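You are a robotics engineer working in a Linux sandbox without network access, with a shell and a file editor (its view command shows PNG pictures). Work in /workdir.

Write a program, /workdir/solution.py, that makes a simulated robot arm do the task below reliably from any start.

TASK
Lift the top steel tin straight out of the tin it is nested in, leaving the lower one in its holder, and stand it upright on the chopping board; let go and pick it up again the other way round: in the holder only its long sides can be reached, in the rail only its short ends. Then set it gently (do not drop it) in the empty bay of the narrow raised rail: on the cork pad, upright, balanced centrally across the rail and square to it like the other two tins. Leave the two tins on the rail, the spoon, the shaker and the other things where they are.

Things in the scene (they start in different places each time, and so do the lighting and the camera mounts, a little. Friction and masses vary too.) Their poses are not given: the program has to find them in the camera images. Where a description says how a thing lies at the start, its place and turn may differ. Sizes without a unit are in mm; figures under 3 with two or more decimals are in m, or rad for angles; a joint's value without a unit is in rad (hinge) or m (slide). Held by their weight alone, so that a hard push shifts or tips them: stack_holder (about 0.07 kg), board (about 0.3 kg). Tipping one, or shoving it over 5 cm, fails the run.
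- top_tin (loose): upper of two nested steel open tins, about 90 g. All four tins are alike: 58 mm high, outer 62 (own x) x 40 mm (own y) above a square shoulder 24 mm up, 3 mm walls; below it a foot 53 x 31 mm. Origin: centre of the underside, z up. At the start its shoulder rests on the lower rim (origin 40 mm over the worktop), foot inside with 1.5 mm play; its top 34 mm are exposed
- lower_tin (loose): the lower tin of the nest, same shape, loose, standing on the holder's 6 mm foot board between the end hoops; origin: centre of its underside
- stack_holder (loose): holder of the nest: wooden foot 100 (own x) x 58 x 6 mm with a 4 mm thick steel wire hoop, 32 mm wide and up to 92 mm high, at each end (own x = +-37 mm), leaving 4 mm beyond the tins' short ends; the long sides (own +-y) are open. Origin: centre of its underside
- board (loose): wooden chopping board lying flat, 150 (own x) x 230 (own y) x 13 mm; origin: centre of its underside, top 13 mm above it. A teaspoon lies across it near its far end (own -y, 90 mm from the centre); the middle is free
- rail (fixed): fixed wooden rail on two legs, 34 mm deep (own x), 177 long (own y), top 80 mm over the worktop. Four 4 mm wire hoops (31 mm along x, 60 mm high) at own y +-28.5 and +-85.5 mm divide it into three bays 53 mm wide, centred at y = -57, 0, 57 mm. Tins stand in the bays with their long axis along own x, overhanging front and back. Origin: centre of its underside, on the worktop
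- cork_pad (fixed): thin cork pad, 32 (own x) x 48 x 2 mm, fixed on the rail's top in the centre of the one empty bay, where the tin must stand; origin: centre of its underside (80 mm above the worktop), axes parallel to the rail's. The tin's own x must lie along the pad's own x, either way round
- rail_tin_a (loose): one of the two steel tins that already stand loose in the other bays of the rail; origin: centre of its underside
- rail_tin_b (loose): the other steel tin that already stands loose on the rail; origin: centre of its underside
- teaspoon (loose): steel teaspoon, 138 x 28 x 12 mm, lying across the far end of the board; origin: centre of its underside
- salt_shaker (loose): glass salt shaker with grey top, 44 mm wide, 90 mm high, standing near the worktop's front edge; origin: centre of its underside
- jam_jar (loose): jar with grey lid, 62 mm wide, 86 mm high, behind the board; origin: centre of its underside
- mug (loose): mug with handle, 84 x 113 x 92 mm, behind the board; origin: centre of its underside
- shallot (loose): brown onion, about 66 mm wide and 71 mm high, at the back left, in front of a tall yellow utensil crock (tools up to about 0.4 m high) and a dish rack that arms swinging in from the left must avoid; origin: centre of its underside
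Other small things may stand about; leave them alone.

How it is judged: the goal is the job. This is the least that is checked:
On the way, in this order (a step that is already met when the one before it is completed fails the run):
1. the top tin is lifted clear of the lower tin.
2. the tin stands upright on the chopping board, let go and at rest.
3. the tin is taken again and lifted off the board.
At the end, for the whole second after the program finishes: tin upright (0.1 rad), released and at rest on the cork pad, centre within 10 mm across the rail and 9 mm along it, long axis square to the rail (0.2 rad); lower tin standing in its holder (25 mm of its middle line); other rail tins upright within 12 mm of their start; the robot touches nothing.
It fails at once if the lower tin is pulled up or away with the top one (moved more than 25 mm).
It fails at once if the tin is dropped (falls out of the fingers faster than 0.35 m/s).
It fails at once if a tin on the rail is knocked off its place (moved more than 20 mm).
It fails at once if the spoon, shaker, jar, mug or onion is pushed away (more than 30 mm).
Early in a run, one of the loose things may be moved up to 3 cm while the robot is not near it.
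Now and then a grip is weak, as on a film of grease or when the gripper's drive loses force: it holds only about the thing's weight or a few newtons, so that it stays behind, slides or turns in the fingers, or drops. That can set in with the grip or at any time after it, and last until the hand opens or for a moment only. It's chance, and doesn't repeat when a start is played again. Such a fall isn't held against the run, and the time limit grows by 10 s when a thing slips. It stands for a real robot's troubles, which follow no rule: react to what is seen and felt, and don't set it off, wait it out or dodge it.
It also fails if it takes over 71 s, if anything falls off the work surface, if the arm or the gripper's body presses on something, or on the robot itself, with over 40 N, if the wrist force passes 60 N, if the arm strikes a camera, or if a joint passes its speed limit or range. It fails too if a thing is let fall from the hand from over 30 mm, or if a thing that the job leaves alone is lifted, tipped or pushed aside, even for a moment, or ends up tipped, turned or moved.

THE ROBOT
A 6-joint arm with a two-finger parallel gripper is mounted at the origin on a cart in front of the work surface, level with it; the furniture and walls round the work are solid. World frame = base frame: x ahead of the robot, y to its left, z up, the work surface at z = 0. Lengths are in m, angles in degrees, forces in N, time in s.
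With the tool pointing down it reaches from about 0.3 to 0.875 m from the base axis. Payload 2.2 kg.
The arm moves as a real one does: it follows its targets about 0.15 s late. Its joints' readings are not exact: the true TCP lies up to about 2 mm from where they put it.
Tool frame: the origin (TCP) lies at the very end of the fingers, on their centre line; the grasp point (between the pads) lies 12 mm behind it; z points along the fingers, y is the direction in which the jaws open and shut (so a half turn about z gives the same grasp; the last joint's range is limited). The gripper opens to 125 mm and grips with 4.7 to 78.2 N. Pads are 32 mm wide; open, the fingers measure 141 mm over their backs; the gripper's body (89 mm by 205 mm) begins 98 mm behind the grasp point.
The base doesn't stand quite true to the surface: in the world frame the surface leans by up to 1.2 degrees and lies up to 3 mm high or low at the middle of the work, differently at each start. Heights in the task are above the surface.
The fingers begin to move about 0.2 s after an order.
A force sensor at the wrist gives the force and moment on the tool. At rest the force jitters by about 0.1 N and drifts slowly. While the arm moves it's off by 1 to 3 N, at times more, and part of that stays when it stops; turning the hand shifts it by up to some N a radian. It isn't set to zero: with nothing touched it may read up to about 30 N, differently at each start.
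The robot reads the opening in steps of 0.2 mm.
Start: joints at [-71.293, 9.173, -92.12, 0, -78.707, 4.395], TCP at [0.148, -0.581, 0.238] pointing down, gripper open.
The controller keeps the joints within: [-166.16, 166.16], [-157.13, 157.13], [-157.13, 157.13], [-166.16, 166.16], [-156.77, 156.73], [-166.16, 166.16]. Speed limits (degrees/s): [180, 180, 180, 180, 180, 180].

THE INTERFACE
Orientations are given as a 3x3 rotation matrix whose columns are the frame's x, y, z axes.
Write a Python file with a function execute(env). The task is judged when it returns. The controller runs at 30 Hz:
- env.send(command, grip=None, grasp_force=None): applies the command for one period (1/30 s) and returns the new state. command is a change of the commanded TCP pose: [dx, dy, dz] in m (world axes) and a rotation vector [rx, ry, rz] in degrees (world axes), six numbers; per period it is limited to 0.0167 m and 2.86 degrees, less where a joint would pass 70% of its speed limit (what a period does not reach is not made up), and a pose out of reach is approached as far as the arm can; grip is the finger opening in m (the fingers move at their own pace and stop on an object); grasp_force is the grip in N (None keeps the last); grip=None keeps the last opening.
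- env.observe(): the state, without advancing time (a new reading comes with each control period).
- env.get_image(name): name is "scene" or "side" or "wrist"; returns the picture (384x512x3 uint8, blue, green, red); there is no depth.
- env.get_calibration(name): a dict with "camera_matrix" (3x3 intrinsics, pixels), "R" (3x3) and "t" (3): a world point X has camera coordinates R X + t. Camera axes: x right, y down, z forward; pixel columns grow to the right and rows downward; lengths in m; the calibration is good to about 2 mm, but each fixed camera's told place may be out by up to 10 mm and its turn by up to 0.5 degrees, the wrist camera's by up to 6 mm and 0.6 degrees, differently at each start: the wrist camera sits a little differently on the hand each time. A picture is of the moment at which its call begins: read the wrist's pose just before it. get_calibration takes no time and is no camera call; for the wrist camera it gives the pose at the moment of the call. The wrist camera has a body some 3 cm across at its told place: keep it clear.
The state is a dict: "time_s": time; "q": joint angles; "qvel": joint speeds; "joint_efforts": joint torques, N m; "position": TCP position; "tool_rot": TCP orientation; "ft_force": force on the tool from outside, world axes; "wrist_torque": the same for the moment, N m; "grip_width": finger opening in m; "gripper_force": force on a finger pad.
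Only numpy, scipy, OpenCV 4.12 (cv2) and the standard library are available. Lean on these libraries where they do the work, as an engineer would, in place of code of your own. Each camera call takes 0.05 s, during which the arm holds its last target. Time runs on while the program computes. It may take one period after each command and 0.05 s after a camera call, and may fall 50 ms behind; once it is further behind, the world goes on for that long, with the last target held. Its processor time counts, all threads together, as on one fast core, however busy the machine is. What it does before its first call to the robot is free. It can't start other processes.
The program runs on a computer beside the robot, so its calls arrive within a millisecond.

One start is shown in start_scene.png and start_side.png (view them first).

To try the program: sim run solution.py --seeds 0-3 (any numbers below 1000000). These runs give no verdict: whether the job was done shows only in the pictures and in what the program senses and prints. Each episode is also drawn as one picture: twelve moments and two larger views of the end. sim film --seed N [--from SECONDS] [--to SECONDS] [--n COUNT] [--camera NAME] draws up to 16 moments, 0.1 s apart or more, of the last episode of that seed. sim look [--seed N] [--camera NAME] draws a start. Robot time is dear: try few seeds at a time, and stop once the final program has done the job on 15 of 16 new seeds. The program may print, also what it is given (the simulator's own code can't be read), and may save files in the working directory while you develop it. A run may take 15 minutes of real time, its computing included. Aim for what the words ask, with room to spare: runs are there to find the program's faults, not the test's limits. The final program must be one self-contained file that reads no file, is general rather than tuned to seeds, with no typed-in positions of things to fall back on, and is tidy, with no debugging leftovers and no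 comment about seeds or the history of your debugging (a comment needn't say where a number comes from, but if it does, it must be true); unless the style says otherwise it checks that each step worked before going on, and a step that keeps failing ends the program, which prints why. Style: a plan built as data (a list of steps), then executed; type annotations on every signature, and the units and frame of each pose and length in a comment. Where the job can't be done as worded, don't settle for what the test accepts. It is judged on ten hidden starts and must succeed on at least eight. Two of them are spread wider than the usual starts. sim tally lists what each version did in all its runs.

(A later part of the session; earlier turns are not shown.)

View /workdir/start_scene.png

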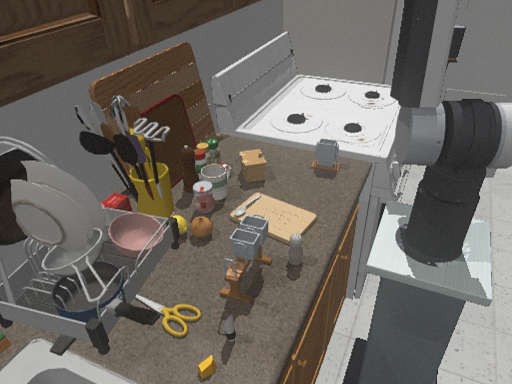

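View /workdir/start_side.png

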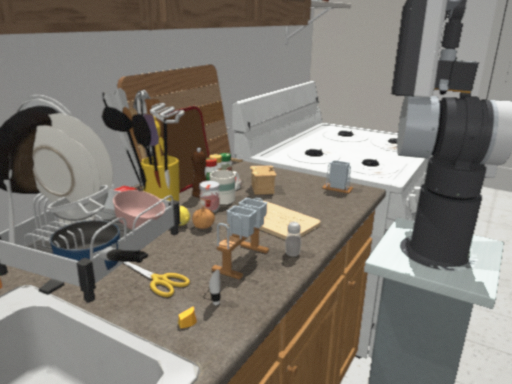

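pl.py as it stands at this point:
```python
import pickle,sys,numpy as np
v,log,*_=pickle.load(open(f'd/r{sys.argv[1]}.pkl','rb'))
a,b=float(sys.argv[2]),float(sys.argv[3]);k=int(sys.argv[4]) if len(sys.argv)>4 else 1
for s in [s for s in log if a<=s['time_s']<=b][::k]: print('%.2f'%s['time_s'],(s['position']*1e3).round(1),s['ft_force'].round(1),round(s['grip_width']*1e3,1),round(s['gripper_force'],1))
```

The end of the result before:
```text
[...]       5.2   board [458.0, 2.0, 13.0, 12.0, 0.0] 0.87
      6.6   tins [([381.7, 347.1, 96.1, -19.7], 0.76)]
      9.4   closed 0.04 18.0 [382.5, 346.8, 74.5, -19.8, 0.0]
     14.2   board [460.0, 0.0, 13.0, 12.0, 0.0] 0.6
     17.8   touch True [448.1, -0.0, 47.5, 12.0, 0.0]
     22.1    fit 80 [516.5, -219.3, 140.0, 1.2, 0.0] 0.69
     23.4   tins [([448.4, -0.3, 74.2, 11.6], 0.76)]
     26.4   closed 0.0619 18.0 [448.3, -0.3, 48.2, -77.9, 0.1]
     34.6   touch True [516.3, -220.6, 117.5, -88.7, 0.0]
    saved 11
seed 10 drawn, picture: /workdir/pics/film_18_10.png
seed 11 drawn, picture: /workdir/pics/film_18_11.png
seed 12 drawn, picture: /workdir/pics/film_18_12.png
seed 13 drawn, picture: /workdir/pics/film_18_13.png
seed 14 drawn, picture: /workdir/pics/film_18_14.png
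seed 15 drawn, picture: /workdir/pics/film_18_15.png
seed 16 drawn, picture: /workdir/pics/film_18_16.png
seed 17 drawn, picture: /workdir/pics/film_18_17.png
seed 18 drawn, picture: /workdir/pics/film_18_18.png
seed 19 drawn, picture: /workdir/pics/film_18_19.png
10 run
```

```bash
cd /workdir; awk '/^seed 16/,/saved/' o1.txt | grep -v tins | head -24; python3 pl.py 9 10.2 12.2 3; grep "fit 84" o1.txt | awk '{print $NF}' | sort -n | head -5; grep -B1 saved o1.txt | grep fit; cat > ends.py <<'E'
import pickle,sys,numpy as np,cv2
ims=[cv2.resize(pickle.load(open(f'd/r{i}.pkl','rb'))[0][-1][0][40:320,150:360],None,fx=1.6,fy=1.6) for i in range(int(sys.argv[1]),int(sys.argv[2])+1)]
while len(ims)%6: ims.append(ims[0]*0)
cv2.imwrite('d/m.png',np.vstack([np.hstack(ims[i:i+6]) for i in range(0,len(ims),6)]))
E
python3 ends.py 0 11; python3 - <<'E'
import pickle,numpy as np
for i in range(12):
    v,log,*_=pickle.load(open(f'd/r{i}.pkl','rb'))
    q=np.array([s['q'] for s in log]);g=np.array([s['gripper_force'] for s in log]);w=np.array([s['grip_width'] for s in log])
    print(i,q.min(0).round(),q.max(0).round(),np.percentile(g[g>0],[0,3,10]).round(1))
E
```

View /workdir/d/m.png

```text
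seed 16: ran (47.63 s, 0.88 s of it while the program computed)
  peaks (forces smoothed over 0.04 s; joint_speed as a share of its limit): {'wrist_N': 5.29, 'joint_speed': 0.35}
  printed:
      4.6   cal [84.0, -12.0, 198.4, -89.9, 165.5] [0.0, 0.0, 2.2, -0.0, 0.5]
      4.8   bay [490.4, 400.7, 140.0, -4.2, 0.0] 0.85
      5.2   board [428.0, -10.0, 13.0, -6.0, 0.0] 0.87
      7.5    fit 84 [458.0, -328.3, 98.2, -8.2, 0.0] 0.87
      8.4    fit 84 [458.2, -328.4, 97.3, -8.0, 0.0] 0.8
      8.4    fit 84 [458.2, -328.3, 97.3, -7.8, 0.0] 0.76
     10.5   closed 0.04 18.0 [459.0, -327.9, 74.1, -7.8, 0.0]
     10.5    fit 84 [-0.6, -0.1, 22.9, 0.0, 0.6] 0.75
     11.5    fit 84 [2.2, -0.4, 17.9, 0.0, 2.8] 0.71
     11.5    fit 84 [-0.6, 0.0, 10.3, 0.0, 2.9] 0.73
    take the tin by its long sides the grip is weak: the tin slid in the fingers
     15.2    fit 84 [457.8, -328.5, 96.3, -7.0, 0.0] 0.86
     16.1    fit 84 [457.7, -328.5, 96.8, -8.3, 0.0] 0.79
     16.1    fit 84 [457.9, -328.4, 96.8, -8.3, 0.0] 0.74
     18.2   closed 0.04 18.0 [458.8, -328.2, 73.9, -8.2, 0.0]
     18.2    fit 84 [-0.4, -0.1, 24.3, 0.0, 1.3] 0.74
     19.2    fit 84 [-0.3, -0.2, 24.7, 0.0, 0.1] 0.77
     20.7    fit 84 [-0.5, -0.2, 23.9, 0.0, 0.9] 0.78
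     22.7    fit 84 [-0.8, -0.2, 23.9, 0.0, 0.3] 0.75
     22.7   board [430.0, -10.0, 13.0, -6.0, 0.0] 0.59
     24.8    fit 84 [-0.3, -0.2, 24.5, 0.0, 0.2] 0.76
10.20 [ 459.3 -327.3   78.3] [7.1 1.2 4.4] 64.0 0.0
10.30 [ 459.3 -327.3   78.3] [7.1 1.1 4.5] 54.6 0.0
10.40 [ 459.2 -327.2   78.2] [7.3 1.3 5. ] 40.0 18.0
10.55 [ 459.2 -327.2   78.2] [7.1 1.6 5.7] 40.0 18.0
10.65 [ 459.1 -327.2   78. ] [7.5 1.2 4.6] 40.0 2.8
10.75 [ 459.1 -327.2   78. ] [7.2 1.3 4.1] 40.0 2.6
10.85 [ 458.  -326.6   78.9] [6.9 1.5 4.1] 40.0 2.6
10.95 [ 457.3 -326.4   81.2] [6.4 2.  4.6] 40.0 2.6
11.05 [ 457.6 -326.9   84.5] [7.  0.8 3.5] 40.0 2.6
11.15 [ 458.  -327.4   87.5] [6.8 1.5 4.1] 40.0 2.6
11.25 [ 458.1 -327.5   89.2] [7.  1.5 4.4] 40.0 2.6
11.35 [ 458.  -327.6   89.7] [7.3 1.5 3.9] 40.0 2.6
11.45 [ 457.9 -327.6   89.7] [7.4 1.3 3.6] 40.0 2.6
11.60 [ 457.9 -327.6   89.8] [7.4 1.2 3.9] 40.0 2.6
11.70 [ 457.9 -327.6   89.7] [7.3 1.2 3.9] 40.0 2.6
11.80 [ 458.3 -327.8   89.5] [7.3 1.6 4.6] 40.0 2.6
11.90 [ 459.3 -328.4   87.7] [7.8 1.7 5.1] 40.0 2.6
12.00 [ 459.2 -328.4   84.8] [6.8 1.6 4.6] 40.0 2.6
12.10 [ 458.6 -328.    81.7] [7.3 1.6 4.5] 40.0 2.6
12.20 [ 458.4 -327.9   79.7] [6.8 1.1 4.4] 40.0 2.6
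0.63
0.63
0.64
0.64
0.64
     35.5    fit 84 [485.7, -206.6, 140.0, -171.8, 0.0] 0.76
     37.3    fit 84 [439.8, 192.5, 140.0, -9.8, 0.0] 0.78
     36.4    fit 84 [393.0, -177.7, 140.0, -176.2, 0.0] 0.83
     35.6    fit 84 [438.3, -174.3, 140.0, -176.2, 0.0] 0.64
     36.6    fit 84 [442.2, 305.9, 140.0, 11.0, 0.0] 0.71
     35.7    fit 84 [415.7, -145.7, 140.0, 167.0, 0.0] 0.75
     46.3    fit 84 [490.9, 399.8, 140.0, -3.7, 0.0] 0.7
     36.4    fit 84 [465.4, -328.1, 140.0, -175.4, 0.0] 0.74
     35.6    fit 84 [384.5, 197.4, 140.0, -2.3, 0.0] 0.67
     36.2    fit 84 [516.4, -219.7, 140.0, -178.4, 0.0] 0.79
0 [ -71.  -23. -123.   -1.  -87.    1.] [ 48.  10. -93.   0. -56. 105.] [16.1 18.  18. ]
1 [ -71.  -23. -121.   -0.  -87.  -78.] [ 41.  10. -92.   1. -56.  18.] [16.3 17.9 17.9]
2 [ -71.  -23. -127.   -1.  -87.    1.] [ 48.  16. -92.   0. -55. 121.] [16.1 18.  18. ]
3 [ -71.  -23. -128.   -0.  -87.    1.] [ 45.  10. -93.   1. -57. 108.] [16.1 18.  18. ]
4 [ -71.  -23. -121.   -0.  -87.    1.] [ 44.  20. -93.   1. -57. 107.] [16.1 18.  18. ]
5 [ -71.  -26. -125.   -1.  -87.  -72.] [ 40.  10. -93.   0. -55.  24.] [16.2 18.  18. ]
6 [ -71.  -25. -128.   -1.  -86.  -87.] [ 40.   9. -93.   0. -55.  11.] [16.1 18.  18. ]
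7 [ -71.  -23. -128.   -0.  -87.    1.] [ 40.  11. -93.   1. -56. 101.] [15.8 18.  18. ]
8 [ -71.  -23. -127.   -0.  -86.    1.] [ 44.   9. -93.   1. -55. 101.] [15.9 18.  18. ]
9 [ -71.  -23. -129.   -1.  -87.  -85.] [ 44.  20. -89.   0. -56.  12.] [2.6 2.6 7.6]
10 [ -71.  -26. -129.   -0.  -86.  -91.] [ 40.   9. -92.   1. -55.  11.] [ 2.8 18.  18. ]
11 [ -71.  -23. -126.   -0.  -87.   -7.] [ 53.  10. -92.   1. -55.  90.] [16.2 18.  18. ]
```

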